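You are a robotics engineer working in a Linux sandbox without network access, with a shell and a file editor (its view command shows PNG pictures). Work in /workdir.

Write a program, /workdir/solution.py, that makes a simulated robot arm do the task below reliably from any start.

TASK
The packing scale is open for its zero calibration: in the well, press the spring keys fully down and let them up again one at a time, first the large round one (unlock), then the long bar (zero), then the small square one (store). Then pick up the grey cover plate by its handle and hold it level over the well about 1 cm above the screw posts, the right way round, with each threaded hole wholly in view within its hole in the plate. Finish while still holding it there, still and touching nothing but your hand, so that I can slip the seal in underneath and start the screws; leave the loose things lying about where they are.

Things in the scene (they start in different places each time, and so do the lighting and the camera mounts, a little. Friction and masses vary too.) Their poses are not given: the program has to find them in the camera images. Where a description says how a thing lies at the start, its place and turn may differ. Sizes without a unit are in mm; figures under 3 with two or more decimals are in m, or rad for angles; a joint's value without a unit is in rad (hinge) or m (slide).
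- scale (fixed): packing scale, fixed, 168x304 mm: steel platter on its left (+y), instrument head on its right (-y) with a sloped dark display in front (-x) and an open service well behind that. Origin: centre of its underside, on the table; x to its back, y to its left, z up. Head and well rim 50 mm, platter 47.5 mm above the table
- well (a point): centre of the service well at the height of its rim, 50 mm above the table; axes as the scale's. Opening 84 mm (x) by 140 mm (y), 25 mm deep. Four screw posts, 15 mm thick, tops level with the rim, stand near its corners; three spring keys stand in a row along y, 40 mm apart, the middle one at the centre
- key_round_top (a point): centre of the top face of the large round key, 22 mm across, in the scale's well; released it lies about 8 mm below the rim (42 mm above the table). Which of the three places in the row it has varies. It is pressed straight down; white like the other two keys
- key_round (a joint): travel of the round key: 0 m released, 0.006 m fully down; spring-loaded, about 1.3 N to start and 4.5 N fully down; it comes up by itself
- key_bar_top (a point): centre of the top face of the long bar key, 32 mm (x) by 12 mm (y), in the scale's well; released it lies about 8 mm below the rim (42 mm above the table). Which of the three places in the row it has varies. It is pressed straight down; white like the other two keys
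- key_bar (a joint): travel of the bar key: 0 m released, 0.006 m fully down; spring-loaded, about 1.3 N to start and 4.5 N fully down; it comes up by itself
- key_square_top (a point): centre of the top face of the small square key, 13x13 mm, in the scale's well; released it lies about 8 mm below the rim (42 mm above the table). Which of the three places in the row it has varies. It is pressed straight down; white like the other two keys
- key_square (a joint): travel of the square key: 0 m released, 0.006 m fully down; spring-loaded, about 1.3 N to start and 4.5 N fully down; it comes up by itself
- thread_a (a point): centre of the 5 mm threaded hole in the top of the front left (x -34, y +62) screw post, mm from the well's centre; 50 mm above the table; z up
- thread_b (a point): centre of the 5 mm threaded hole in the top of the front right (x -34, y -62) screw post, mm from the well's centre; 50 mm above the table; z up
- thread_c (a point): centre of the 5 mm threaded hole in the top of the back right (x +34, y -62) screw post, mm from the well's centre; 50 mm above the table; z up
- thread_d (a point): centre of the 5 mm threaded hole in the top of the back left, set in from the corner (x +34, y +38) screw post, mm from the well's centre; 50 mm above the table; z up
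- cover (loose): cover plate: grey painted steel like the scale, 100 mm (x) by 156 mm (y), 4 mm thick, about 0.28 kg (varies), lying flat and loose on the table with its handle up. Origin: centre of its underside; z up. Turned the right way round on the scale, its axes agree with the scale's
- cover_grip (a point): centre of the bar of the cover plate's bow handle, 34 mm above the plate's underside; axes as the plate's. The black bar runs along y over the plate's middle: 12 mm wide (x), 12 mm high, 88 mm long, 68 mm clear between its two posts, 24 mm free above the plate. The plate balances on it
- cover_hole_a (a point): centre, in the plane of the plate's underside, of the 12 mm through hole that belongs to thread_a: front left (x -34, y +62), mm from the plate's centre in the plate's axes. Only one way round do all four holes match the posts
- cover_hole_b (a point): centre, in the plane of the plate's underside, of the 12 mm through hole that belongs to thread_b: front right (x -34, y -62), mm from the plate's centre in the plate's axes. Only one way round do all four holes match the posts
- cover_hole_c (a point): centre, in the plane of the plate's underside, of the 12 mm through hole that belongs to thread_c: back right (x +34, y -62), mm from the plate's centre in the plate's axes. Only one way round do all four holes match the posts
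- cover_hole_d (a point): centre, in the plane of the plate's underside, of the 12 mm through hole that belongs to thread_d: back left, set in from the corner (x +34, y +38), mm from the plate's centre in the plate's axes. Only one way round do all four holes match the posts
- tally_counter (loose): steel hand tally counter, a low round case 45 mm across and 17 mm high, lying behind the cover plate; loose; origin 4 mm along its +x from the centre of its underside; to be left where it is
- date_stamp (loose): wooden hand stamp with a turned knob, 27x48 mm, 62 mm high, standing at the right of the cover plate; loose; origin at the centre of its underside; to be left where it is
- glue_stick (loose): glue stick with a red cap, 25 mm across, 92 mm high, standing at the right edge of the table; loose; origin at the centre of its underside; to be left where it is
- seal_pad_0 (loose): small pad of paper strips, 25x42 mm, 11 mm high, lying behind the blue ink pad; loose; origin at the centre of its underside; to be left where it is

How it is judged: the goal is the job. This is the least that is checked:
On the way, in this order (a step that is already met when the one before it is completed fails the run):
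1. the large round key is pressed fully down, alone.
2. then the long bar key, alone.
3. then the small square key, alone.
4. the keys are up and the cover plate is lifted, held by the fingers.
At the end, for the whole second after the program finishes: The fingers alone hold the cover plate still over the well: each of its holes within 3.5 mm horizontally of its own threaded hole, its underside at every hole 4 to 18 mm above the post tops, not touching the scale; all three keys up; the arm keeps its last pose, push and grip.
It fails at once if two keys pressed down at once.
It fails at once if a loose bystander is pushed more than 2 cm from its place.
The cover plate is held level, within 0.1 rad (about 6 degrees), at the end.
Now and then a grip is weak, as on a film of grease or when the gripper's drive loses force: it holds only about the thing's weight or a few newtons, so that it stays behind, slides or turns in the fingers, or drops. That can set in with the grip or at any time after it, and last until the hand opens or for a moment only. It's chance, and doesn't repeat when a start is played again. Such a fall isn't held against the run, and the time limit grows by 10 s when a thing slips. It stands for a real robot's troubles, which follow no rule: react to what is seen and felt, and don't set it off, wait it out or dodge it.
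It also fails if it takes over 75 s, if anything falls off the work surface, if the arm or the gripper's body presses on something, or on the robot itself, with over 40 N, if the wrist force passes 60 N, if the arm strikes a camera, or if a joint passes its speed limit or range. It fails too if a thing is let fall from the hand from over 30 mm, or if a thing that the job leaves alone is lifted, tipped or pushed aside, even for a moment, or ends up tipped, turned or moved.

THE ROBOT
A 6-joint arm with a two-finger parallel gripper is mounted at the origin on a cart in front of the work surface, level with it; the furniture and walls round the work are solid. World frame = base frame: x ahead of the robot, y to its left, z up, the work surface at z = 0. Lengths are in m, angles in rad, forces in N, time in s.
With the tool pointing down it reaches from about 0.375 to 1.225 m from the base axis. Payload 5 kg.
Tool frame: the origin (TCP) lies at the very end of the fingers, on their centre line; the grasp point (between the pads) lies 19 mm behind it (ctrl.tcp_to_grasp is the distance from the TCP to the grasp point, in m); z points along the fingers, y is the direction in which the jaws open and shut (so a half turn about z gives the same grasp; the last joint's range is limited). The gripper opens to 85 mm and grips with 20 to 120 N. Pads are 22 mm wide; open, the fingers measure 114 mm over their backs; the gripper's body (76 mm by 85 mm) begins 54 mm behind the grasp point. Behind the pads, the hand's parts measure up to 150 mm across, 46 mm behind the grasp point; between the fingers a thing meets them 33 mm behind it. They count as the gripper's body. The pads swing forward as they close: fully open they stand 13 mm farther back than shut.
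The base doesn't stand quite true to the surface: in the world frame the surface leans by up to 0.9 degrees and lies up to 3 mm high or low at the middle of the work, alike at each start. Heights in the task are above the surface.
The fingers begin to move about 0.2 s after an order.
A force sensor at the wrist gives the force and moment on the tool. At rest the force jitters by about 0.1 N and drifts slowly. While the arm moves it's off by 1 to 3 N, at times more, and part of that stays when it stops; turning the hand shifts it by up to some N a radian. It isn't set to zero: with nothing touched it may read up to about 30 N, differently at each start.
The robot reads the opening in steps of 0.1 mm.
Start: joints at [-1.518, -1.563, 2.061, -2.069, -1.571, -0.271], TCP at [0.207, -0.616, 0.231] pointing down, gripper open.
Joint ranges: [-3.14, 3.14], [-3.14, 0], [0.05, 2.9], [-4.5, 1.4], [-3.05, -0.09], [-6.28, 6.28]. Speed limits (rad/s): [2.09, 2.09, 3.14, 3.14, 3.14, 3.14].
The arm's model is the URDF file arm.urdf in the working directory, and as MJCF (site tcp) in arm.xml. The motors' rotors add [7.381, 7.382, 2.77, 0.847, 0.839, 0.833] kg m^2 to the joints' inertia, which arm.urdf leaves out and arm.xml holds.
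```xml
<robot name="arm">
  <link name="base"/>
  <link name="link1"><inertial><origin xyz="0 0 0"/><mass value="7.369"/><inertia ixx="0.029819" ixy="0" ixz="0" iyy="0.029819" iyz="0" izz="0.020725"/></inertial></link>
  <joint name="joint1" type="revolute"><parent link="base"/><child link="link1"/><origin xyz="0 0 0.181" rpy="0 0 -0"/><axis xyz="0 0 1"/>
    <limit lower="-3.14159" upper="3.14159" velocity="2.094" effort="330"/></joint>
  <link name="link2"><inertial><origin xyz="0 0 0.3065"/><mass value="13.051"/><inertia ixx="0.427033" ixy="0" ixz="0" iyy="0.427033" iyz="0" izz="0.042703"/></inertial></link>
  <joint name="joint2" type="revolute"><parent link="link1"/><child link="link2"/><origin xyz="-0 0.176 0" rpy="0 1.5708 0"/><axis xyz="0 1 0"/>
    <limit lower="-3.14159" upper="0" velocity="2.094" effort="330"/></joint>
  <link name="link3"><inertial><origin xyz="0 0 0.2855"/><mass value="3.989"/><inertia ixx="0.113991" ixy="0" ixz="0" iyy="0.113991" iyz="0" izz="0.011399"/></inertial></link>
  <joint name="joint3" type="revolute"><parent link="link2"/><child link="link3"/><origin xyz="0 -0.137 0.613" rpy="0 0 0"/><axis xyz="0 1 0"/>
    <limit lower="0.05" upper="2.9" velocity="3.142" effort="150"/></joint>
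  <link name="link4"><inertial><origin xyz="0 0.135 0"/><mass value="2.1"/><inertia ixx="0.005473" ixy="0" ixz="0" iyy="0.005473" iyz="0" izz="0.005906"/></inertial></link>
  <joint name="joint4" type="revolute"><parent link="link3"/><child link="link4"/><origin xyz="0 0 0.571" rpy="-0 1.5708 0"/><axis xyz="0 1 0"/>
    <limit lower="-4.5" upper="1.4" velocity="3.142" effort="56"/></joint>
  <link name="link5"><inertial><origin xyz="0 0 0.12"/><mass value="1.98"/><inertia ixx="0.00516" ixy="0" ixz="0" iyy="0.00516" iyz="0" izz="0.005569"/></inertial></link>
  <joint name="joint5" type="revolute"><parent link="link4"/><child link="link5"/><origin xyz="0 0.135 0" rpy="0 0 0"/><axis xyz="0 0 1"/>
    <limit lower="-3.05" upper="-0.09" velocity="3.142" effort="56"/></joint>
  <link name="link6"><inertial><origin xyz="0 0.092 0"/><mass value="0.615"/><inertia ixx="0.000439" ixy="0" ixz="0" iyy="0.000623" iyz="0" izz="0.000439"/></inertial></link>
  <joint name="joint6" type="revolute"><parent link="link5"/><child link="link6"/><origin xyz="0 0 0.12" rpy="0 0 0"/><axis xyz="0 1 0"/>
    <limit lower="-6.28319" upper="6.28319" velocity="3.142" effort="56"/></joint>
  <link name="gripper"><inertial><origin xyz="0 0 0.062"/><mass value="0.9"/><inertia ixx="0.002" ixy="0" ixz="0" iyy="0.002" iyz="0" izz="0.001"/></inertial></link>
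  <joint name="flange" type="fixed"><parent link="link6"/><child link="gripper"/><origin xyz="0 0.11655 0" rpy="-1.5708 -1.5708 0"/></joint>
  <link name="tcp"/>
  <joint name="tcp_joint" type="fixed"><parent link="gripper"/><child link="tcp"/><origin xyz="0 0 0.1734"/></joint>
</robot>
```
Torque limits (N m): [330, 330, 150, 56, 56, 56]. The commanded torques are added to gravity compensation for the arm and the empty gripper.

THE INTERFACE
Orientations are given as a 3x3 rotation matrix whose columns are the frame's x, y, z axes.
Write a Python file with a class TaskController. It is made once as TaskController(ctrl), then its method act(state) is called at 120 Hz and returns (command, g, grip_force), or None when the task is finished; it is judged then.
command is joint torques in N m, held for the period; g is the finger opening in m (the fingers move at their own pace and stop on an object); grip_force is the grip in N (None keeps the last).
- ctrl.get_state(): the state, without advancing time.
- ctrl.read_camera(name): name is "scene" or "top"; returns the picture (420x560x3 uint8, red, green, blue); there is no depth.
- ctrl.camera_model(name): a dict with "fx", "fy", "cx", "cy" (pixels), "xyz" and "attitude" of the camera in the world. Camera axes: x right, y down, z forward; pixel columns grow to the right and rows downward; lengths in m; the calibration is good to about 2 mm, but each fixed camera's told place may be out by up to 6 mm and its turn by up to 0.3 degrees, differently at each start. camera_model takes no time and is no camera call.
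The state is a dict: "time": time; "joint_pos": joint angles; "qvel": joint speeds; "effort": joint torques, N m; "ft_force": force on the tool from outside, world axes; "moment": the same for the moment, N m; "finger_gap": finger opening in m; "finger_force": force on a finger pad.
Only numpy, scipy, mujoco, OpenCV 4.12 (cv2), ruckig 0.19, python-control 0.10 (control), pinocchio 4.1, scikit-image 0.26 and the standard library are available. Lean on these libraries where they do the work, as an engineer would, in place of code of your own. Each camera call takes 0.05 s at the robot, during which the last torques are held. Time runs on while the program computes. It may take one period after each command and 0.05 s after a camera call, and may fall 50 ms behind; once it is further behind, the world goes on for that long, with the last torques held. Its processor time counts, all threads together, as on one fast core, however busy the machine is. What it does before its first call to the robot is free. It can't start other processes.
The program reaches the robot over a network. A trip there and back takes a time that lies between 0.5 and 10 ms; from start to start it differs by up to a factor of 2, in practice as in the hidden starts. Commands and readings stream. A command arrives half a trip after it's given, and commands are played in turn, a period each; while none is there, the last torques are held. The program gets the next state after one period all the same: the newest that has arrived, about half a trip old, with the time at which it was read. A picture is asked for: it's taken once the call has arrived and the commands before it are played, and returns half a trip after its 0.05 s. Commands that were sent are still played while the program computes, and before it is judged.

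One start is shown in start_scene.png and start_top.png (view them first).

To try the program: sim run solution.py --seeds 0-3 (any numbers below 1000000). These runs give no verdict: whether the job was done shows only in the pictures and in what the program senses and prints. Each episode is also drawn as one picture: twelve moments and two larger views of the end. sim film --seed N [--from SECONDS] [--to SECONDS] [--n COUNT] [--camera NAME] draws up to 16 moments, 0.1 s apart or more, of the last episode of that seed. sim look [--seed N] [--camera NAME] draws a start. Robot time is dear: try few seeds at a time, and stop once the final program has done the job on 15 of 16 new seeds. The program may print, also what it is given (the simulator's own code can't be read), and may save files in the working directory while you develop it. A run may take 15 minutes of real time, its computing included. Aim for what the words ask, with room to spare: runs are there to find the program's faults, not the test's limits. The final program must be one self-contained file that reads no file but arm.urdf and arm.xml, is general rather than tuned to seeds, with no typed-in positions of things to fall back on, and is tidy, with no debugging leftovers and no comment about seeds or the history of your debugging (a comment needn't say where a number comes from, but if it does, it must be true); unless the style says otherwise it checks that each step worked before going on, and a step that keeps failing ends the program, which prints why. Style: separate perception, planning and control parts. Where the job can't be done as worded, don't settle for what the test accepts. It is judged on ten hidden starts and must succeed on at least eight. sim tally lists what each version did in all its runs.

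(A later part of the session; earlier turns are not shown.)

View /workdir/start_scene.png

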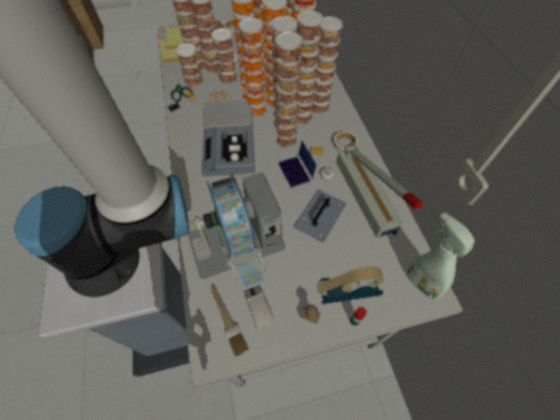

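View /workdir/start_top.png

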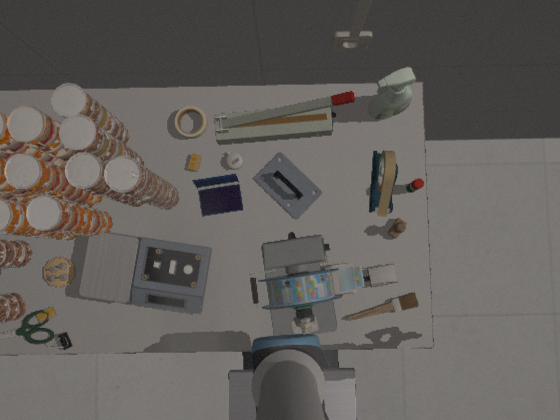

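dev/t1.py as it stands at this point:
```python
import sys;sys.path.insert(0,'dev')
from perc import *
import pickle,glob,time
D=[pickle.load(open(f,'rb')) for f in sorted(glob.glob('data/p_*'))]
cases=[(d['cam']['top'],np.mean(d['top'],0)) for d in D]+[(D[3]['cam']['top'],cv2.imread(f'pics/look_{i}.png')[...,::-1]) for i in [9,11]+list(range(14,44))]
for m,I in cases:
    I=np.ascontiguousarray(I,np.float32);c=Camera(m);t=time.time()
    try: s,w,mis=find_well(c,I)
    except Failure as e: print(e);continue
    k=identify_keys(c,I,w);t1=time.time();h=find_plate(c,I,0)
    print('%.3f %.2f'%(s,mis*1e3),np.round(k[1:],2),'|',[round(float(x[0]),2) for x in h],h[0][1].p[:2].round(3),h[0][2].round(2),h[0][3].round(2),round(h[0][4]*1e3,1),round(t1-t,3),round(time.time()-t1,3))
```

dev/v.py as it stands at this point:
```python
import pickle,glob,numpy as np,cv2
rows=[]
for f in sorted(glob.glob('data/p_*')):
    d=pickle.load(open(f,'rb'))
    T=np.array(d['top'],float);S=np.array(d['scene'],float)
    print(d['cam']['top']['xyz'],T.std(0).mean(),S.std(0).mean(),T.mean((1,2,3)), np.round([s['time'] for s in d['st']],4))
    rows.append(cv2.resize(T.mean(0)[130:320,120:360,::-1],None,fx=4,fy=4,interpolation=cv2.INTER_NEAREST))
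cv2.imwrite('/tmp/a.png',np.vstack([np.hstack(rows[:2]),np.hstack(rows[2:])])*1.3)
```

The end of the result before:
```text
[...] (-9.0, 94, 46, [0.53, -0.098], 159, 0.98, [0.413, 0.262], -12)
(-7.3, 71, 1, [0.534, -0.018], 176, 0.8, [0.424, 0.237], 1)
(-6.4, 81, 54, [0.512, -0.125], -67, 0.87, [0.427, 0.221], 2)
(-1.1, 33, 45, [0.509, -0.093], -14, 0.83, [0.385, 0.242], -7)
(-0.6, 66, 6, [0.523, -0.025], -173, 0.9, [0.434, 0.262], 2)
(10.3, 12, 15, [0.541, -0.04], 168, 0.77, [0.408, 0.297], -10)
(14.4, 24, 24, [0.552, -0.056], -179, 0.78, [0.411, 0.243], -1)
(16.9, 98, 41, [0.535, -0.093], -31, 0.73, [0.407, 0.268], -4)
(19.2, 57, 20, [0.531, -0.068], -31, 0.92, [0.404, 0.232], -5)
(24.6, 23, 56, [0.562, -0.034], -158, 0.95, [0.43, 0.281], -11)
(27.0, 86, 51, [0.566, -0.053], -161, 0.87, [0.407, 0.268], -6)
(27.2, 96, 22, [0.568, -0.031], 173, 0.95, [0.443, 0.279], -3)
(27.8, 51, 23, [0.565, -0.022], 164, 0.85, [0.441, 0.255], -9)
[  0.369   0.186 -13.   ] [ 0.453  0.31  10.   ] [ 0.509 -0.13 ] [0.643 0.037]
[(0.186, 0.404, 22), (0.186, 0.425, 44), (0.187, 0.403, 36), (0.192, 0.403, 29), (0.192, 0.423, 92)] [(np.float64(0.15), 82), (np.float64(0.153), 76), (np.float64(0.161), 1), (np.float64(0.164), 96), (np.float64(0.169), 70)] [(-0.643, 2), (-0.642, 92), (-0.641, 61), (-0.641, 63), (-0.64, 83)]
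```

```bash
cd /workdir; cat > solution.py <<'E'
"""Zero-calibrate the packing scale, then hold its cover plate over the screw posts.

The top camera finds the well, the keys and the plate. As its told pose is some
millimetres out, the shut fingertips then feel for the rim and two walls of the
well, which ties the picture to the arm. The plate's place in the hand is
measured in the same camera, just over the well, and its height by touching it
to the posts. A plate that slipped or fell is gripped afresh.

Parts: geometry, perception, planning, control, and the task that joins them.
"""
import itertools
from collections import deque
from dataclasses import dataclass

import cv2
import mujoco
import numpy as np
from ruckig import InputParameter, OutputParameter, Result, Ruckig, Synchronization
from scipy.optimize import least_squares

# ---------------------------------------------------------------------- geometry

RIM_HEIGHT = 0.050
WELL_HALF = np.array([0.042, 0.070])
KEY_DEPTH = 0.008
KEY_PITCH = 0.040
KEY_ORDER = ("round", "bar", "square")
HOLES = np.array([[-0.034, 0.062], [-0.034, -0.062], [0.034, -0.062], [0.034, 0.038]])
PLATE_HALF = np.array([0.050, 0.078])
PLATE_THICKNESS = 0.004
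BAR_HEIGHT = 0.034
UP = np.array([0.0, 0.0, 1.0])


class Failure(Exception):
    """A step did not work."""


class PlateLost(Failure):
    """The plate is not, or no longer, between the fingers."""


class PlateSlipped(Failure):
    """The plate is between the fingers, but not firmly where it was gripped."""


def rotation(vector):
    return cv2.Rodrigues(np.array(vector, float))[0]


def nearest_angle(angle, reference, period):
    return reference + (angle - reference + period / 2) % period - period / 2


def at_height(xy, z):
    xy = np.asarray(xy, float)
    return np.concatenate([xy, np.full(xy.shape[:-1] + (1,), z)], -1)


def grid(half_x, half_y, step):
    x, y = (np.arange(-half, half + step / 2, step) for half in (half_x, half_y))
    return np.stack(np.meshgrid(x, y, indexing="ij"), -1)


def circle(count):
    turn = np.linspace(0, 2 * np.pi, count, endpoint=False)
    return np.stack([np.cos(turn), np.sin(turn)], 1)


def outside_plate(points):
    """Distance of points, given in the plate's frame, from its outline; 0 within it."""
    return np.linalg.norm(np.maximum(abs(points[..., :2]) - PLATE_HALF, 0), axis=-1)


@dataclass(frozen=True)
class Pose:
    """A frame in the world. Calling it takes points from that frame to the world."""
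    p: np.ndarray
    R: np.ndarray

    @staticmethod
    def flat(p, yaw):
        return Pose(np.array(p, float), rotation(yaw * UP))

    def __call__(self, points):
        return np.asarray(points) @ self.R.T + self.p

    def local(self, points):
        return (np.asarray(points) - self.p) @ self.R

    def moved(self, shift, turn=0.0):
        """This frame, shifted along its own axes and turned about its own z."""
        return Pose(self(shift), self.R @ rotation(turn * UP))

    @property
    def yaw(self):
        return np.arctan2(self.R[1, 0], self.R[0, 0])


# -------------------------------------------------------------------- perception

class Camera:
    def __init__(self, model):
        self.focal = np.array([model["fx"], model["fy"]])
        self.centre = np.array([model["cx"], model["cy"]])
        self.pose = Pose(np.array(model["xyz"], float), np.array(model["attitude"], float))

    def correct(self, seen, true):
        """Shift the model so that what was seen at one place is seen at its true place."""
        self.pose = Pose(self.pose.p + true - seen, self.pose.R)

    def project(self, points):
        local = self.pose.local(points)
        return local[..., :2] / local[..., 2:] * self.focal + self.centre

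    def along_ray(self, points, z):
        """Where the lines of sight through the points meet the height z."""
        rays = points - self.pose.p
        return self.pose.p + rays * (z - self.pose.p[2]) / rays[..., 2:]

    def to_plane(self, pixels, z):
        return self.along_ray(self.pose(at_height((pixels - self.centre) / self.focal, 1.0)), z)

    def sample(self, image, points):
        pixels = self.project(points).astype(np.float32)
        values = cv2.remap(image, pixels.reshape(-1, pixels.shape[-2], 2), None, cv2.INTER_LINEAR,
                           borderMode=cv2.BORDER_REPLICATE)
        return values.reshape(pixels.shape[:-1] + image.shape[2:])


def log_colour(image):
    """Colours on a scale on which contrasts don't depend on the strength of the light."""
    return np.log(image + 10)


def brassiness(image):
    return image @ (np.float32([1.0, 0.5, -1.5]) / np.median(image[::8, ::8], axis=(0, 1)))


def blob_centre(window, weights, start):
    """Mean shift to the centre of a blob of about 12 mm."""
    centre = start
    for _ in range(5):
        near = np.clip((0.009 - np.linalg.norm(window - centre, axis=-1)) / 0.002, 0, 1)
        weight = near * np.maximum(weights, 0) + 1e-9
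        centre = np.tensordot(weight, window, 2) / weight.sum()
    return centre


def fit_threads(camera, brass, well):
    """Refine the well's pose on the brass threads; also the worst misfit and the faintest thread."""
    window = grid(0.012, 0.012, 0.001)
    seen, strengths = [], []
    for hole in HOLES:
        values = camera.sample(brass, well(at_height(hole + window, 0)))
        values = values - np.median(values)
        seen.append(hole + blob_centre(window, values - 0.2 * values.max(), np.zeros(2)))
        strengths.append(values.max())
    a, b = HOLES - HOLES.mean(0), seen - np.mean(seen, 0)
    turn = np.arctan2(np.sum(a[:, 0] * b[:, 1] - a[:, 1] * b[:, 0]), np.sum(a * b))
    gaps = at_height(seen, 0) - at_height(HOLES, 0) @ rotation(turn * UP).T
    return well.moved(gaps.mean(0), turn), np.linalg.norm(gaps - gaps.mean(0), axis=1).max(), min(strengths)


def find_well(camera, image):
    """The well's pose: a row of three bright keys amid the pattern of four brass threads."""
    grey = image.mean(2)
    floor = cv2.morphologyEx(grey, cv2.MORPH_OPEN, np.ones((13, 13), np.uint8))
    peak = cv2.dilate(grey, np.ones((5, 5), np.uint8))
    bright = (grey > 1.4 * floor + 15) & (grey > (floor + peak) / 2)
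    _, _, stats, centroids = cv2.connectedComponentsWithStats(bright.astype(np.uint8), connectivity=4)
    area = stats[:, cv2.CC_STAT_AREA]
    spots = camera.to_plane(centroids[(area > 12) & (area < 130)], RIM_HEIGHT - KEY_DEPTH)
    apart = np.linalg.norm(spots[:, None] - spots, axis=-1)
    brass = brassiness(image)
    found = []
    for i, j in np.argwhere(abs(apart - 2 * KEY_PITCH) < 0.007):
        middle, row = (spots[i] + spots[j]) / 2, spots[i] - spots[j]
        if np.linalg.norm(spots - middle, axis=1).min() > 0.005:
            continue
        well = Pose.flat(middle + KEY_DEPTH * UP, np.arctan2(-row[0], row[1]))
        for _ in range(2):
            well, misfit, strength = fit_threads(camera, brass, well)
        if misfit < 0.004 and strength > 0.12 and np.linalg.norm((well.p - middle)[:2]) < 0.005:
            found.append((misfit / strength, well))
    if not found:
        raise Failure("the scale's well is not to be seen")
    return min(found, key=lambda item: item[0])[1]


def identify_keys(camera, image, well):
    """Each key's y in the well's frame, by matching the three outlines to the three places."""
    window = grid(0.020, 0.016, 0.001)
    x, y = abs(window[..., 0]), abs(window[..., 1])
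    outlines = {"round": np.hypot(x, y) - 0.011,
                "bar": np.maximum(x - 0.016, y - 0.006),
                "square": np.maximum(x, y) - 0.0065}
    places = (-KEY_PITCH, 0.0, KEY_PITCH)
    likeness = {}
    for place in places:
        patch = camera.sample(image, well(at_height(window + [0, place], -KEY_DEPTH))).mean(2)
        for name, outline in outlines.items():
            shape = np.clip(0.5 - outline / 0.004, 0, 1)
            likeness[name, place] = np.corrcoef(patch.ravel(), shape.ravel())[0, 1]
    keys = max((dict(zip(outlines, order)) for order in itertools.permutations(places)),
               key=lambda keys: sum(likeness[item] for item in keys.items()))
    if min(likeness[item] for item in keys.items()) < 0.6:
        raise Failure("the keys can't be told apart")
    return keys


def find_bars(camera, image, z):
    """Poses of a plate at height z under each dark shape that could be its handle."""
    grey = image.max(2)
    around = cv2.morphologyEx(grey, cv2.MORPH_CLOSE, np.ones((15, 15), np.uint8))
    bars = []
    for share in (0.3, 0.42, 0.55, 0.7):
        dark = (grey < share * around).astype(np.uint8)
        for contour in cv2.findContours(dark, cv2.RETR_LIST, cv2.CHAIN_APPROX_NONE)[0]:
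            if not 45 < len(contour) < 140:
                continue
            points_mm = 1000 * camera.to_plane(contour[:, 0], z + BAR_HEIGHT)[:, :2]
            centre, size, angle = cv2.minAreaRect(points_mm.astype(np.float32))
            place = at_height(np.array(centre) / 1000, z)
            if (72 < max(size) < 108 and 5 < min(size) < 26
                    and all(np.linalg.norm(place - bar.p) > 0.004 for bar in bars)):
                bars.append(Pose.flat(place, np.radians(angle + (90 if size[0] > size[1] else 0))))
    return bars


def plate_outline():
    points, normals = [], []
    for axis, sign in itertools.product((0, 1), (-1, 1)):
        reach = PLATE_HALF[1 - axis] - 0.010
        for along in np.linspace(-reach, reach, int(reach / 0.0035)):
            points.append(np.roll([sign * PLATE_HALF[axis], along], axis))
            normals.append(np.roll([sign, 0], axis))
    return at_height(points, PLATE_THICKNESS), at_height(normals, 0)


OUTLINE, OUTWARD = plate_outline()


def edge_offsets(camera, colour, plate, reach):
    """How far outside each outline point the innermost edge lies, and whether there is one."""
    offsets = np.arange(-reach - 0.001, reach + 0.0011, 0.0005)
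    across = OUTLINE[:, None] + offsets[:, None] * OUTWARD[:, None]
    along = np.cross(UP, OUTWARD)[:, None]
    profile = np.mean([camera.sample(colour, plate(across + s * along)) for s in (-0.004, 0, 0.004)], 0)
    slope = np.linalg.norm(profile[:, 4:] - profile[:, :-4], axis=-1)
    inner = slope[:, 1:-1]
    peak = (inner >= slope[:, :-2]) & (inner > slope[:, 2:]) & (inner > 0.03)
    peak &= inner > 0.4 * inner.max(1, keepdims=True)
    return offsets[peak.argmax(1) + 3], peak.any(1)


def fit_outline(camera, colour, plate):
    """Refine the plate's pose on its edges; also the share of its outline that is seen."""
    effect = np.c_[OUTWARD[:, :2], np.cross(OUTLINE, OUTWARD)[:, 2]] * [0.005, 0.005, 0.1]
    for reach in (0.008, 0.005, 0.004):
        offsets, seen = edge_offsets(camera, colour, plate, reach)
        fit = least_squares(lambda x: np.r_[(effect @ x - offsets)[seen] / 0.0015, x], np.zeros(3),
                            loss="soft_l1", max_nfev=6)
        plate = plate.moved([0.005 * fit.x[0], 0.005 * fit.x[1], 0], 0.1 * fit.x[2])
    return plate, np.sum(abs(fit.fun[:-3]) < 1.7) / len(OUTLINE)


def hole_contrasts(camera, colour, plate):
    """How much each hole's place stands out from the paint around it."""
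    rings = np.array([0.0015, 0.003, 0.0045, 0.009, 0.011])[:, None, None] * circle(16)
    values = camera.sample(colour, plate(at_height(HOLES[:, None, None] + rings, PLATE_THICKNESS / 2)))
    paint = np.median(values[:, 3:], axis=(1, 2), keepdims=True)
    odd = np.linalg.norm(values - paint, axis=-1)
    return np.maximum(odd[:, :3].mean((1, 2)) - 2 * odd[:, 3:].mean((1, 2)), 0)


def fit_plate(camera, colour, bar, likely_yaw=None):
    """The plate's pose under a bar, the right way round; and how like the plate it looks."""
    plate, outline_seen = fit_outline(camera, colour, bar)
    ways = [plate, plate.moved([0, 0, 0], np.pi)]
    scores = [np.minimum(hole_contrasts(camera, colour, way), 0.15).sum() for way in ways]
    likeness = outline_seen + max(scores)
    if likely_yaw is not None:
        scores = [score + 0.05 * np.cos(way.yaw - likely_yaw) for score, way in zip(scores, ways)]
    return ways[int(np.argmax(scores))], likeness


def find_plate(camera, image):
    """The plate's pose on the table, and the places of the other things that look like its handle."""
    colour = log_colour(image)
    bars = find_bars(camera, image, 0.0)
    fits = []
    for bar in bars:
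        face = camera.sample(colour, bar(OUTLINE - 0.007 * OUTWARD))
        if np.median(abs(face - np.median(face, 0))) < 0.15:
            fits.append(fit_plate(camera, colour, bar))
    plate, likeness = max(fits, key=lambda fit: fit[1], default=(None, 0))
    if likeness < 0.7:
        raise Failure("the cover plate is not to be seen")
    return plate, [bar.p for bar in bars if np.linalg.norm(bar.p - plate.p) > 0.02]


def raise_to_side_view(top, side, side_image, bar, table):
    """Slide a plate's pose along the top camera's line of sight until its handle is dark from the side."""
    grey = log_colour(side_image).mean(2)
    along = np.linspace(-0.040, 0.040, 11)
    dark = np.array([[0, y, BAR_HEIGHT] for y in along] + [[0, y, z] for y in along[[0, -1]] for z in (0.012, 0.022)])
    light = OUTLINE - 0.014 * OUTWARD
    heights = table + np.arange(-0.008, 0.2, 0.004)
    places = np.array([top.along_ray(bar(BAR_HEIGHT * UP), z + BAR_HEIGHT) - BAR_HEIGHT * UP for z in heights])
    calibration_slack = np.arange(-0.008, 0.009, 0.002)[:, None] * side.pose.R[:, 0]
    origins = places[:, None, None] + calibration_slack[:, None]
    contrast = (np.percentile(side.sample(grey, origins + light @ bar.R.T), 25, axis=-1)
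                - side.sample(grey, origins + dark @ bar.R.T).mean(-1)).max(1)
    best = contrast.argmax() if contrast.max() > 0.3 else abs(heights - table).argmin()
    return Pose(places[best], bar.R)


def find_fallen_plate(top, side, images, table, decoys, last_seen):
    """The pose of the plate, which may lie on other things, near where it left the hand."""
    colour = log_colour(images["top"])
    fits = []
    for bar in find_bars(top, images["top"], table):
        if (np.linalg.norm((bar.p - last_seen.p)[:2]) < 0.25
                and all(np.linalg.norm((bar.p - decoy)[:2]) > 0.02 for decoy in decoys)):
            bar = raise_to_side_view(top, side, images["scene"], bar, table)
            plate, likeness = fit_plate(top, colour, bar, last_seen.yaw)
            if likeness < 0.7:
                plate = Pose.flat(bar.p, nearest_angle(bar.yaw, plate.yaw, np.pi))
            fits.append((plate, likeness))
    plate, likeness = max(fits, key=lambda fit: fit[1], default=(None, 0))
    if likeness < 0.3:
        raise Failure("the fallen plate is not to be seen handle up")
    return plate


def find_neighbours(camera, image, plate):
    """Points close round the plate that don't look like bare table."""
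    points = at_height(grid(0.090, 0.118, 0.002), 0)
    around = outside_plate(points) > 0.004
    colour = camera.sample(log_colour(image), plate(points))
    odd = around & (np.linalg.norm(colour - np.median(colour[around], 0), axis=-1) > 0.12)
    return plate(points[cv2.morphologyEx(odd.astype(np.uint8), cv2.MORPH_OPEN, np.ones((4, 4), np.uint8)) > 0])


def held_plate_offset(camera, image, plate, reach):
    """How far the plate is from its supposed pose, in its own frame, by the two holes clear of the hand.

    The holes show as darker in blue than the paint, both over the well's floor and over brass.
    """
    blue = np.ascontiguousarray(image[..., 2])
    shifts = grid(0.003, reach, 0.001).reshape(-1, 1, 2)
    window = grid(0.011, 0.011, 0.0005)
    pair = HOLES[1:3, None, None]

    def look(points):
        return camera.sample(blue, plate(at_height(points, PLATE_THICKNESS / 2)))

    inside = look(pair + shifts + 0.003 * circle(8)).mean(-1)
    paint = np.percentile(look(pair + shifts + 0.010 * circle(16)), 20, axis=-1)
    contrast = (1 - inside / paint).min(0)
    best = contrast.argmax()
    if contrast[best] < 0.12:
        raise PlateSlipped("the plate's holes are not where they should be")
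    offsets = []
    for hole, dark, light in zip(HOLES[1:3], inside[:, best], paint[:, best]):
        darkness = (light - look(hole + shifts[best] + window)) / (light - dark)
        offsets.append(shifts[best, 0] + blob_centre(window, np.minimum(darkness, 0.8) - 0.2, np.zeros(2)))
    if np.linalg.norm(offsets[0] - offsets[1]) > 0.003:
        raise PlateSlipped("the plate sits askew in the fingers")
    return at_height(np.mean(offsets, 0), 0)


# ---------------------------------------------------------------------- planning
# A tool goal is (x, y, z, lean about x, lean about y, yaw); without lean it points straight down.

TRAVEL_HEIGHT = 0.280
HOVER_HEIGHT = 0.0105
INSPECTION_HEIGHT = 0.036
TIP_HALF = np.array([0.0064, 0.011])        # shut fingertips: along the jaws (felt out) and across
KNUCKLE_ROOM = np.array([0.074, 0.024])     # half the space the hand needs above the fingers
STRADDLE_OPENING = 0.036
STRADDLE_SETBACK = 0.0012                   # how far the tips stand behind the TCP at that opening
GRIP_HEIGHT = 0.014                         # TCP above the held plate's underside
LEAN = 0.3


def tool_goal(p, yaw, lean=(0.0, 0.0)):
    return np.r_[p, lean[0], lean[1], yaw]


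def tool_pose(goal):
    return Pose(goal[:3], rotation([goal[3], goal[4], 0]) @ rotation(goal[5] * UP) @ np.diag([1.0, -1.0, -1.0]))


def jaws_along_x(frame, present_yaw):
    """The nearer of the two tool yaws with the jaws along the frame's x."""
    return nearest_angle(frame.yaw + np.pi / 2, present_yaw, np.pi)


def route(start, goal):
    """Waypoints from one tool goal to another: up, round the base at travel height, and down."""
    if np.linalg.norm(goal[:2] - start[:2]) < 0.04 and abs(goal[5] - start[5]) < 0.3:
        return [goal]
    rise, cruise = start.copy(), goal.copy()
    rise[2] = cruise[2] = TRAVEL_HEIGHT
    bearings = [np.arctan2(point[1], point[0]) for point in (start, goal)]
    if abs(bearings[1] - bearings[0]) < 1.4:
        return [rise, cruise, goal]
    via = (rise + cruise) / 2
    radius = max(np.linalg.norm(point[:2]) for point in (start, goal))
    via[:2] = radius * np.cos(np.mean(bearings)), radius * np.sin(np.mean(bearings))
    return [rise, via, cruise, goal]


def slide_for_knuckles(plate, neighbours):
    """How far to slide the plate along its x so that the upright hand fits over it."""
    x, y = plate.local(neighbours)[:, :2].T
    nearest, room = {}, {}
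    for side in (-1, 1):
        nearest[side] = np.min(side * x[(side * x > 0) & (abs(y) < KNUCKLE_ROOM[1])], initial=1.0)
        room[side] = np.min(side * x[(side * x > 0) & (abs(y) < PLATE_HALF[1])], initial=1.0) - PLATE_HALF[0]
    side = min(nearest, key=nearest.get)
    slide = min(KNUCKLE_ROOM[0] - nearest[side], room[-side] - 0.006, (nearest[-side] - nearest[side]) / 2)
    return -side * slide if slide > 0.003 else 0.0


def sidestep(plate, neighbours):
    """A small shift, in the plate's frame, that keeps it from brushing its neighbours on the way up."""
    points = plate.local(neighbours)
    shifts = at_height(np.vstack([[0, 0], 0.008 * circle(8)]), 0)
    return max(shifts, key=lambda shift: np.min(outside_plate(points - shift), initial=0.012))


# ----------------------------------------------------------------------- control

PERIOD = 1 / 120


class ArmModel:
    def __init__(self):
        self.model = mujoco.MjModel.from_xml_path("arm.xml")
        self.model.opt.gravity[:] = 0       # the robot adds the gravity torques itself
        self.data = mujoco.MjData(self.model)

    def forward(self, q):
        self.data.qpos[:] = q
        mujoco.mj_kinematics(self.model, self.data)
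        mujoco.mj_comPos(self.model, self.data)
        tcp = self.data.site("tcp")
        return Pose(tcp.xpos.copy(), tcp.xmat.reshape(3, 3).copy())

    def inverse(self, goal, q):
        """Joint angles for a pose close to that of q."""
        jacobian = np.zeros((6, 6))
        for _ in range(2):
            pose = self.forward(q)
            mujoco.mj_jacSite(self.model, self.data, jacobian[:3], jacobian[3:], self.model.site("tcp").id)
            q = q + np.linalg.solve(jacobian, np.r_[goal.p - pose.p, np.cross(pose.R.T, goal.R.T).sum(0) / 2])
        return q

    def torque(self, q, speed, acceleration):
        self.forward(q)
        self.data.qvel[:], self.data.qacc[:] = speed, acceleration
        mujoco.mj_comVel(self.model, self.data)
        torque = np.zeros(6)
        mujoco.mj_rne(self.model, self.data, 1, torque)
        return torque + self.model.dof_armature * acceleration


class Arm:
    """Follows jerk-limited tool paths by computed torque. Its motions are generators, a step per period."""
    KP, KD, KI = 250.0, 25.0, 800.0         # soft enough for the network's delay
    GRIP_FORCE = 70.0

    def __init__(self, model, state):
        self.model = model
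        self.forces = deque(maxlen=12)
        self.sense(state)
        self.generator, self.path, self.step = Ruckig(6, PERIOD), InputParameter(6), OutputParameter(6)
        self.path.synchronization = Synchronization.Phase
        self.path.current_position = list(tool_goal(self.pose.p, self.pose.yaw))
        self.q_ref = model.inverse(tool_pose(self.goal), np.array(state["joint_pos"]))
        self.speed_ref, self.integral = np.zeros(6), np.zeros(6)
        self.opening = state["finger_gap"]
        self.aim(self.goal, 0.1)

    @property
    def goal(self):
        """The tool goal that the servo follows at this moment."""
        return np.array(self.path.current_position)

    def sense(self, state):
        self.state = state
        self.pose = self.model.forward(state["joint_pos"])
        self.gap, self.pad_force = state["finger_gap"], state["finger_force"]
        self.forces.append(np.array(state["ft_force"]))

    def force(self, samples):
        return np.mean(list(self.forces)[-samples:], axis=0)

    def command(self):
        q, speed = self.state["joint_pos"], self.state["qvel"]
        error = self.q_ref - q
        self.integral += self.KI * error * PERIOD
        feedback = self.KP * error + self.KD * (self.speed_ref - speed) + self.integral
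        self.arrived = self.generator.update(self.path, self.step) == Result.Finished
        self.step.pass_to_input(self.path)
        q_next = self.model.inverse(tool_pose(self.goal), self.q_ref)
        speed_next = (q_next - self.q_ref) / PERIOD
        acceleration = (speed_next - self.speed_ref) / PERIOD
        self.q_ref, self.speed_ref = q_next, speed_next
        return self.model.torque(q, speed, acceleration + feedback), self.opening, self.GRIP_FORCE

    def aim(self, goal, speed):
        self.path.target_position = list(goal)
        self.path.max_velocity = [speed] * 3 + [0.6, 0.6, 1.6]
        self.path.max_acceleration = [1.0] * 3 + [2.0, 2.0, 4.0]
        self.path.max_jerk = [10.0] * 3 + [20.0, 20.0, 30.0]
        self.arrived = False

    def wait(self, seconds):
        for _ in range(round(seconds / PERIOD)):
            yield

    def move(self, goal, speed=0.15, blend=0.0):
        """Move in a line; with a blend distance, hand over to the next motion that far before the goal."""
        self.aim(goal, speed)
        while not self.arrived and np.linalg.norm((self.goal - goal) * [1, 1, 1, 0.3, 0.3, 0.1]) >= blend:
            yield

    def shift(self, vector, speed=0.15):
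        yield from self.move(self.goal + np.r_[vector, 0, 0, 0], speed)

    def travel(self, goal):
        *waypoints, last = route(self.goal, goal)
        for index, waypoint in enumerate(waypoints):
            yield from self.move(waypoint, 0.42, blend=0.15 if 0 < index < len(waypoints) - 1 else 0.02)
        yield from self.move(last, 0.35)

    def halt(self):
        velocity = np.array(self.path.current_velocity)
        yield from self.move(self.goal + 0.25 * velocity, 0.42)

    def touch(self, direction, distance, speed):
        """Move until the tool meets something, and ease off. Returns the TCP at contact, or None."""
        yield from self.wait(0.15)
        force_at_rest, pad_at_rest = self.force(8), self.pad_force
        self.aim(self.goal + np.r_[distance * direction, 0, 0, 0], speed)
        while not self.arrived:
            yield
            felt_by_pads = pad_at_rest < 0.25 and self.pad_force > 0.5
            if felt_by_pads or (force_at_rest - self.force(2)) @ direction > 3.5:
                contact = self.pose.p
                yield from self.move(np.r_[contact - 0.001 * direction, self.goal[3:]])
                return contact
        return None

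    def set_fingers(self, opening):
        """Order an opening and wait until the fingers have reached it or stand on something."""
        self.opening = opening
        gaps = deque(maxlen=round(0.3 / PERIOD))
        while abs(self.gap - opening) > 0.001 and (len(gaps) < gaps.maxlen or np.ptp(gaps) > 0.0003):
            gaps.append(self.gap)
            yield


# -------------------------------------------------------------------------- task

class TaskController:
    ATTEMPTS = 4

    def __init__(self, ctrl):
        cv2.setNumThreads(1)
        model = ArmModel()
        self.ctrl = ctrl
        self.top, self.side = (Camera(ctrl.camera_model(name)) for name in ("top", "scene"))
        self.arm = Arm(model, ctrl.get_state())
        self.out_of_view = tool_goal(at_height(self.arm.pose.p[:2], TRAVEL_HEIGHT), self.arm.pose.yaw)
        self.well = self.keys = self.decoys = None
        self.plate = None                   # where the plate lies, or last lay
        self.neighbours = None              # points of the things close round it there
        self.tcp_in_plate = None            # the grip: the TCP in the plate's frame,
        self.yaw_in_plate = None            # and the tool's yaw less the plate's
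        self.job = self.run()

    def act(self, state):
        self.arm.sense(state)
        try:
            next(self.job)
        except StopIteration:
            return None
        except Failure as failure:
            print(f"Stopped at {state['time']:.1f} s: {failure}.")
            return None
        return self.arm.command()

    def run(self):
        yield from self.retried(self.survey)
        yield from self.register_well()
        for name in KEY_ORDER:
            yield from self.retried(lambda: self.press_key(name))
        yield from self.present_plate()
        print(f"Done at {self.arm.state['time']:.1f} s: keys pressed, plate held over the posts.")

    def retried(self, step):
        for attempts_left in reversed(range(self.ATTEMPTS)):
            try:
                return (yield from step())
            except Failure as failure:
                if not attempts_left:
                    raise
                print(f"Trying again: {failure}.")

    def picture(self, name, frames):
        """The mean of a few frames; the servo gets some periods before each, as torques are held meanwhile."""
        images = []
        for _ in range(frames):
            yield from self.arm.wait(0.06)
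            images.append(self.ctrl.read_camera(name))
        return np.mean(images, axis=0, dtype=np.float32)

    def survey(self):
        image = yield from self.picture("top", 4)
        self.well = find_well(self.top, image)
        self.keys = identify_keys(self.top, image, self.well)
        self.plate, self.decoys = find_plate(self.top, image)
        self.neighbours = find_neighbours(self.top, image, self.plate)

    # The scale

    def in_well(self, point):
        return tool_goal(self.well(point), jaws_along_x(self.well, self.arm.goal[5]))

    def feel_well(self, what, axis, sign, expected, margin, speed):
        """Feel along one of the well's axes for a surface, and shift the well's pose to agree with it."""
        direction = sign * self.well.R[:, axis]
        contact = yield from self.arm.touch(direction, 2 * margin, speed)
        if contact is None:
            raise Failure(f"the well's {what} is not where it was seen")
        self.well = self.well.moved(np.eye(3)[axis] * (self.well.local(contact)[axis] - expected))

    def register_well(self):
        """Feel for the rim and two walls, and correct all that the top camera has seen."""
        arm, seen = self.arm, self.well.p
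        front, left = TIP_HALF[0] - WELL_HALF[0], WELL_HALF[1] - TIP_HALF[1]
        depth, margin = -0.0035, 0.016
        arm.opening = 0.0
        yield from arm.travel(self.in_well([-WELL_HALF[0], HOLES[0, 1], 0.009]))
        yield from self.feel_well("rim", 2, -1, 0.0, 0.009, 0.010)
        yield from arm.move(self.in_well([0, left - margin, 0.006]))
        yield from arm.move(self.in_well([0, left - margin, depth]))
        yield from self.feel_well("left wall", 1, 1, left, margin, 0.020)
        yield from arm.move(self.in_well([0, 0.035, depth]))
        yield from arm.move(self.in_well([front + margin, 0.030, depth]))
        yield from self.feel_well("front wall", 0, -1, front, margin, 0.020)
        shift = self.well.p - seen
        self.top.correct(seen, self.well.p)
        self.plate = Pose(self.plate.p + shift, self.plate.R)
        self.neighbours = self.neighbours + shift
        self.decoys = [decoy + shift for decoy in self.decoys]

    def press_key(self, name):
        """Press a key against its end stop, and feel it follow the fingertips back up."""
        arm = self.arm
        above = self.in_well([0, self.keys[name], -0.0035])
        yield from arm.move(above)
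        yield from arm.wait(0.1)
        force_at_rest = arm.force(6)[2]
        pressed, released = [], []

        def note_contact(heights):
            if arm.pad_force > 0.25:
                heights.append(self.well.local(arm.pose.p)[2])

        arm.aim(self.in_well([0, self.keys[name], -0.018]), 0.008)
        while not arm.arrived and arm.force(2)[2] - force_at_rest < 8.0:
            note_contact(pressed)
            yield
        yield from arm.move(np.r_[above[:2], arm.pose.p[2] - 0.0005, above[3:]])
        yield from arm.wait(0.3)
        held_force = arm.force(12)[2] - force_at_rest
        for _ in arm.move(above, 0.020):
            note_contact(released)
            yield
        if not pressed or abs(pressed[0] + KEY_DEPTH) > 0.003:
            raise Failure(f"the {name} key was not felt at its height")
        if pressed[0] - min(pressed) < 0.003 or held_force < 5.0:
            raise Failure(f"the {name} key did not go fully down")
        if not released or pressed[0] - max(released) > 0.001:
            raise Failure(f"the {name} key did not come up again")

    # The plate

    def present_plate(self):
        """Pick the plate up and hold it over the posts, gripping it afresh whenever it slips."""
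        step = self.approach_plate
        for _ in range(self.ATTEMPTS + 1):
            try:
                yield from step()
                yield from self.grip_plate()
                yield from self.holding(self.carry_plate())
                yield from self.holding(self.align_plate())
                return
            except (PlateSlipped, PlateLost) as trouble:
                reason = str(trouble)
                print(f"Recovering at {self.arm.state['time']:.1f} s: {reason}.")
                step = self.put_plate_down if isinstance(trouble, PlateSlipped) else self.return_to_plate
        raise Failure(f"the plate could not be held ({reason})")

    def held_plate(self):
        """The plate's pose, if it is where it is thought to be in the hand."""
        return Pose.flat(self.arm.pose.p, self.arm.pose.yaw - self.yaw_in_plate).moved(-self.tcp_in_plate)

    def holding_at(self, plate):
        """The tool goal that puts the held plate at a pose."""
        return tool_goal(plate(self.tcp_in_plate),
                         nearest_angle(plate.yaw + self.yaw_in_plate, self.arm.goal[5], 2 * np.pi))

    def holding(self, motion):
        """Run a motion for as long as the handle stays between the fingers."""
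        for _ in motion:
            if self.arm.gap < 0.007:
                self.arm.opening = STRADDLE_OPENING
                last = self.held_plate()
                raise PlateLost("the plate left the fingers", last)
            yield
E
```

```bash
cd /workdir; python - <<'E'
s=open('solution.py').read()
s=s[:s.index("    # The plate\n")]
s+='''    # The plate

    def present_plate(self):
        """Pick the plate up and hold it over the posts, gripping it afresh whenever it slips."""
        reach_plate = self.straddle_handle(0.010)
        for _ in range(self.ATTEMPTS + 1):
            try:
                yield from reach_plate
                yield from self.grip_handle()
                yield from self.while_held(self.carry_plate())
                yield from self.while_held(self.align_plate())
                return
            except PlateSlipped as trouble:
                reason, reach_plate = trouble, self.put_plate_down()
            except PlateLost as trouble:
                reason, reach_plate = trouble, self.return_to_plate()
            print(f"Recovering at {self.arm.state['time']:.1f} s: {reason}.")
        raise Failure(f"the plate could not be held ({reason})")

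    def over_plate(self, height):
        """The upright tool goal across the handle, at a height above the lying plate's underside."""
        return tool_goal(self.plate(height * UP), jaws_along_x(self.plate, self.arm.goal[5]))

    def held_plate(self):
        """The plate's pose, if it is where it is thought to be in the hand."""
        return Pose.flat(self.arm.pose.p, self.arm.pose.yaw - self.yaw_in_plate).moved(-self.tcp_in_plate)

    def holding_at(self, plate):
        """The tool goal that puts the held plate at a pose."""
        yaw = nearest_angle(plate.yaw + self.yaw_in_plate, self.arm.goal[5], 2 * np.pi)
        return tool_goal(plate(self.tcp_in_plate), yaw)

    def straddle_handle(self, clearance):
        """Bring the open fingers over the handle, the tips a clearance above the plate."""
        self.arm.opening = STRADDLE_OPENING
        slide = slide_for_knuckles(self.plate, self.neighbours)
        if slide:
            yield from self.slide_plate(slide)
        yield from self.arm.travel(self.over_plate(PLATE_THICKNESS + clearance))

    def slide_plate(self, slide):
        """Reach in leaning away from what stands beside the plate, and draw it clear with one finger."""
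        arm = self.arm
        away = np.sign(slide) * self.plate.R[:, 0]
        lean = LEAN * np.cross(UP, away)
        back = rotation(lean) @ UP
        bar = self.over_plate(BAR_HEIGHT)
        yield from arm.travel(tool_goal(bar[:3] + 0.020 * back, bar[5], lean))
        yield from arm.shift(-0.032 * back, 0.05)
        slack = STRADDLE_OPENING / 2 - 0.007
        yield from arm.shift((abs(slide) + slack) * away, 0.03)
        self.plate = self.plate.moved([slide, 0, 0])
        yield from arm.move(self.over_plate(BAR_HEIGHT - 0.012))

    def grip_handle(self):
        """Feel for the plate beside the handle, so that the grip's height is known, and close."""
        arm = self.arm
        contact = yield from arm.touch(-UP, arm.pose.p[2] - self.plate.p[2] + 0.015, 0.012)
        if contact is None or contact[2] - self.plate.p[2] > BAR_HEIGHT:
            self.plate = None
            raise PlateLost("the fingers did not come down on the plate")
        self.plate = Pose(at_height(self.plate.p[:2], contact[2] + STRADDLE_SETBACK - PLATE_THICKNESS), self.plate.R)
        yield from arm.move(self.over_plate(GRIP_HEIGHT))
        yield from arm.set_fingers(0.0)
        if not 0.008 < arm.gap < 0.020:
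            self.plate = None
            raise PlateLost("the fingers did not close on the handle")
        self.tcp_in_plate, self.yaw_in_plate = GRIP_HEIGHT * UP, arm.goal[5] - self.plate.yaw
        self.check_grip()

    def check_grip(self):
        if self.arm.pad_force < 0.5 * Arm.GRIP_FORCE:
            raise PlateSlipped("the grip is weak")

    def while_held(self, motion):
        """Run a motion for as long as the handle stays between the fingers."""
        for _ in motion:
            self.last_held = self.held_plate()
            if self.arm.gap < 0.007:
                short_fall = np.linalg.norm(self.last_held.p - self.plate.p) < 0.055
                self.plate = Pose(at_height(self.last_held.p[:2], self.plate.p[2]), self.last_held.R) if short_fall else None
                raise PlateLost("the plate left the fingers")
            yield

    def carry_plate(self):
        """Lift the plate, turn it above its own place, and bring it to where its holes show dark."""
        arm = self.arm
        yield from arm.shift(0.028 * UP, 0.06)
        yield from arm.shift(self.plate.R @ sidestep(self.plate, self.neighbours))
        self.check_grip()
        over_floor = self.top.along_ray(self.well([0, 0.028, 0]), self.well.p[2] + INSPECTION_HEIGHT)
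        goal = self.holding_at(Pose(over_floor, self.well.R))
        if not is_near(arm.goal, goal):
            raised = at_height(arm.goal[:2], TRAVEL_HEIGHT)
            yield from arm.move(tool_goal(raised, arm.goal[5]), 0.3, blend=0.04)
            yield from arm.move(tool_goal(raised, goal[5]), 0.3, blend=0.02)
        self.plate, self.neighbours = self.well, NOTHING
        yield from arm.travel(goal)

    def look_at_held_plate(self, reach):
        yield from self.arm.wait(0.15)
        image = yield from self.picture("top", 2)
        return held_plate_offset(self.top, image, self.held_plate(), reach)

    def align_plate(self):
        """Measure the plate's place in the hand by eye and its height by touch, then hover and check."""
        arm = self.arm
        self.tcp_in_plate = self.tcp_in_plate - (yield from self.look_at_held_plate(0.022))
        yield from arm.move(self.holding_at(self.well.moved(INSPECTION_HEIGHT * UP)))
        contact = yield from arm.touch(-UP, INSPECTION_HEIGHT - 0.004, 0.015)
        if contact is None:
            contact = yield from arm.touch(-UP, 0.008, 0.007)
        if contact is None or contact[2] - self.well.p[2] > GRIP_HEIGHT + 0.003:
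            raise PlateSlipped("the plate did not meet the posts at the expected height")
        self.tcp_in_plate[2] = contact[2] - self.well.p[2]
        yield from arm.move(self.holding_at(self.well.moved(HOVER_HEIGHT * UP)), 0.04)
        offset = yield from self.look_at_held_plate(0.005)
        if np.linalg.norm(offset) > 0.002:
            raise PlateSlipped("the holes are off the threads")
        yield from arm.wait(0.2)
        self.check_grip()

    def put_plate_down(self):
        """Set the plate down on what is just below it, and let go."""
        arm = self.arm
        yield from arm.move(np.r_[self.holding_at(self.plate)[:2], arm.goal[2:]])
        yield from arm.touch(-UP, arm.pose.p[2] - self.plate.p[2] - GRIP_HEIGHT + 0.002, 0.012)
        yield from arm.set_fingers(STRADDLE_OPENING)
        yield from arm.move(self.over_plate(max(arm.pose.p[2] - self.plate.p[2], GRIP_HEIGHT)))

    def return_to_plate(self):
        """Go back to a lost plate; unless it lies just below the hand, clear the view and look for it."""
        arm = self.arm
        arm.opening = STRADDLE_OPENING
        if self.plate is None:
            yield from arm.travel(self.out_of_view)
            yield from self.retried(self.search_plate)
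        yield from self.straddle_handle(0.045)
        yield from arm.set_fingers(STRADDLE_OPENING)

    def search_plate(self):
        images = {"top": (yield from self.picture("top", 3)), "scene": (yield from self.picture("scene", 2))}
        table = self.well.p[2] - RIM_HEIGHT
        self.plate = find_fallen_plate(self.top, self.side, images, table, self.decoys, self.last_held)
        on_table = self.plate.p[2] < table + 0.025
        self.neighbours = find_neighbours(self.top, images["top"], self.plate) if on_table else NOTHING
'''
a=s.index("    def halt(self)");b=s.index("    def touch(self")
s=s[:a]+s[b:]
s=s.replace('''def route(start, goal):''','''def is_near(start, goal):
    """Whether the tool can go from one goal to the other without rising over the clutter."""
    return np.linalg.norm(goal[:2] - start[:2]) < 0.05 and abs(goal[5] - start[5]) < 0.3


def route(start, goal):''')
s=s.replace("if np.linalg.norm(goal[:2] - start[:2]) < 0.04 and abs(goal[5] - start[5]) < 0.3:","if is_near(start, goal):")
s=s.replace("UP = np.array([0.0, 0.0, 1.0])\n","UP = np.array([0.0, 0.0, 1.0])\nNOTHING = np.empty((0, 3))\n")
s=s.replace("""        self.plate = None                   # where the plate lies, or last lay
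""","""        self.plate = None                   # where the plate lies, or would be put down
""").replace("""        self.job = self.run()""","""        self.last_held = None               # the plate's last known pose
        self.job = self.run()""")
s=s.replace("self.plate = Pose(self.plate.p + shift, self.plate.R)","self.plate = self.last_held = Pose(self.plate.p + shift, self.plate.R)")
open('solution.py','w').write(s)
E
cat > dev/off.py <<'E'
import sys;sys.path.insert(0,'.')
from solution import *
import glob,pickle,time
d=pickle.load(open(sorted(glob.glob('data/p_*'))[1],'rb'))
T=Camera(d['cam']['top']);tiles=[];R=[]
for i,seed in [(2*k+1,k) for k in range(6)]+[(k+8,k) for k in range(6,100)]:
    I=np.ascontiguousarray(cv2.imread(f'pics/look_{i}.png')[...,::-1],'f');t=time.time()
    try: w=find_well(T,I);k=identify_keys(T,I,w);pl,dec=find_plate(T,I)
    except Failure as e: print(seed,e);continue
    nb=find_neighbours(T,I,pl);t=time.time()-t;sl=slide_for_knuckles(pl,nb);ss=sidestep(pl,nb)
    col=log_colour(I);F=sorted([(fit_plate(T,col,b)[1],np.linalg.norm(b.p-pl.p)<.02) for b in find_bars(T,I,0)])
    sc=[np.minimum(hole_contrasts(T,col,x),.15).sum() for x in (pl,pl.moved([0,0,0],np.pi))]
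    R.append((seed,max(f for f,o in F if o),max([0]+[f for f,o in F if not o]),sc[0]-sc[1],fit_threads(T,brassiness(I),w)[2],t))
    if sl or seed in (91,6,70,94,71,81,33,66,12,24):
        g=grid(.1,.12,.001);im=np.clip(T.sample(I,pl(at_height(g,0)))*1.4,0,255).astype('u1').copy()
        for p in pl.local(nb): im[int(p[0]*1e3+100.5),int(p[1]*1e3+120.5)]=(255,0,0)
        cv2.putText(im,f'{seed} {sl*1e3:.0f} {(ss[:2]*1e3).round()}',(5,100),0,.5,(255,255,0),1);tiles.append(im)
R=np.array(R);np.set_printoptions(precision=2,suppress=True)
print(R[R[:,1].argsort()[:4]]);print(R[(-R[:,2]).argsort()[:4]]);print(R[R[:,3].argsort()[:6]]);print(R.min(0),R.max(0))
while len(tiles)%7: tiles.append(0*tiles[0])
cv2.imwrite('/tmp/a.png',np.vstack([np.hstack(tiles[k:k+7]) for k in range(0,len(tiles),7)])[...,::-1])
E
python dev/off.py
```

View /tmp/a.png

```text
[[75.    1.04  0.43  0.13  0.68  0.07]
 [12.    1.1   0.37  0.15  0.61  0.08]
 [52.    1.1   0.72  0.1   0.53  0.11]
 [95.    1.24  0.42  0.14  0.51  0.12]]
[[76.    1.43  0.75  0.15  0.57  0.06]
 [52.    1.1   0.72  0.1   0.53  0.11]
 [87.    1.57  0.72  0.3   0.57  0.09]
 [51.    1.6   0.7   0.3   0.6   0.1 ]]
[[52.    1.1   0.72  0.1   0.53  0.11]
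 [75.    1.04  0.43  0.13  0.68  0.07]
 [23.    1.43  0.38  0.13  0.59  0.06]
 [95.    1.24  0.42  0.14  0.51  0.12]
 [12.    1.1   0.37  0.15  0.61  0.08]
 [25.    1.27  0.67  0.15  0.62  0.09]]
[0.   1.04 0.28 0.1  0.37 0.05] [99.    1.6   0.75  0.3   0.76  0.18]
```

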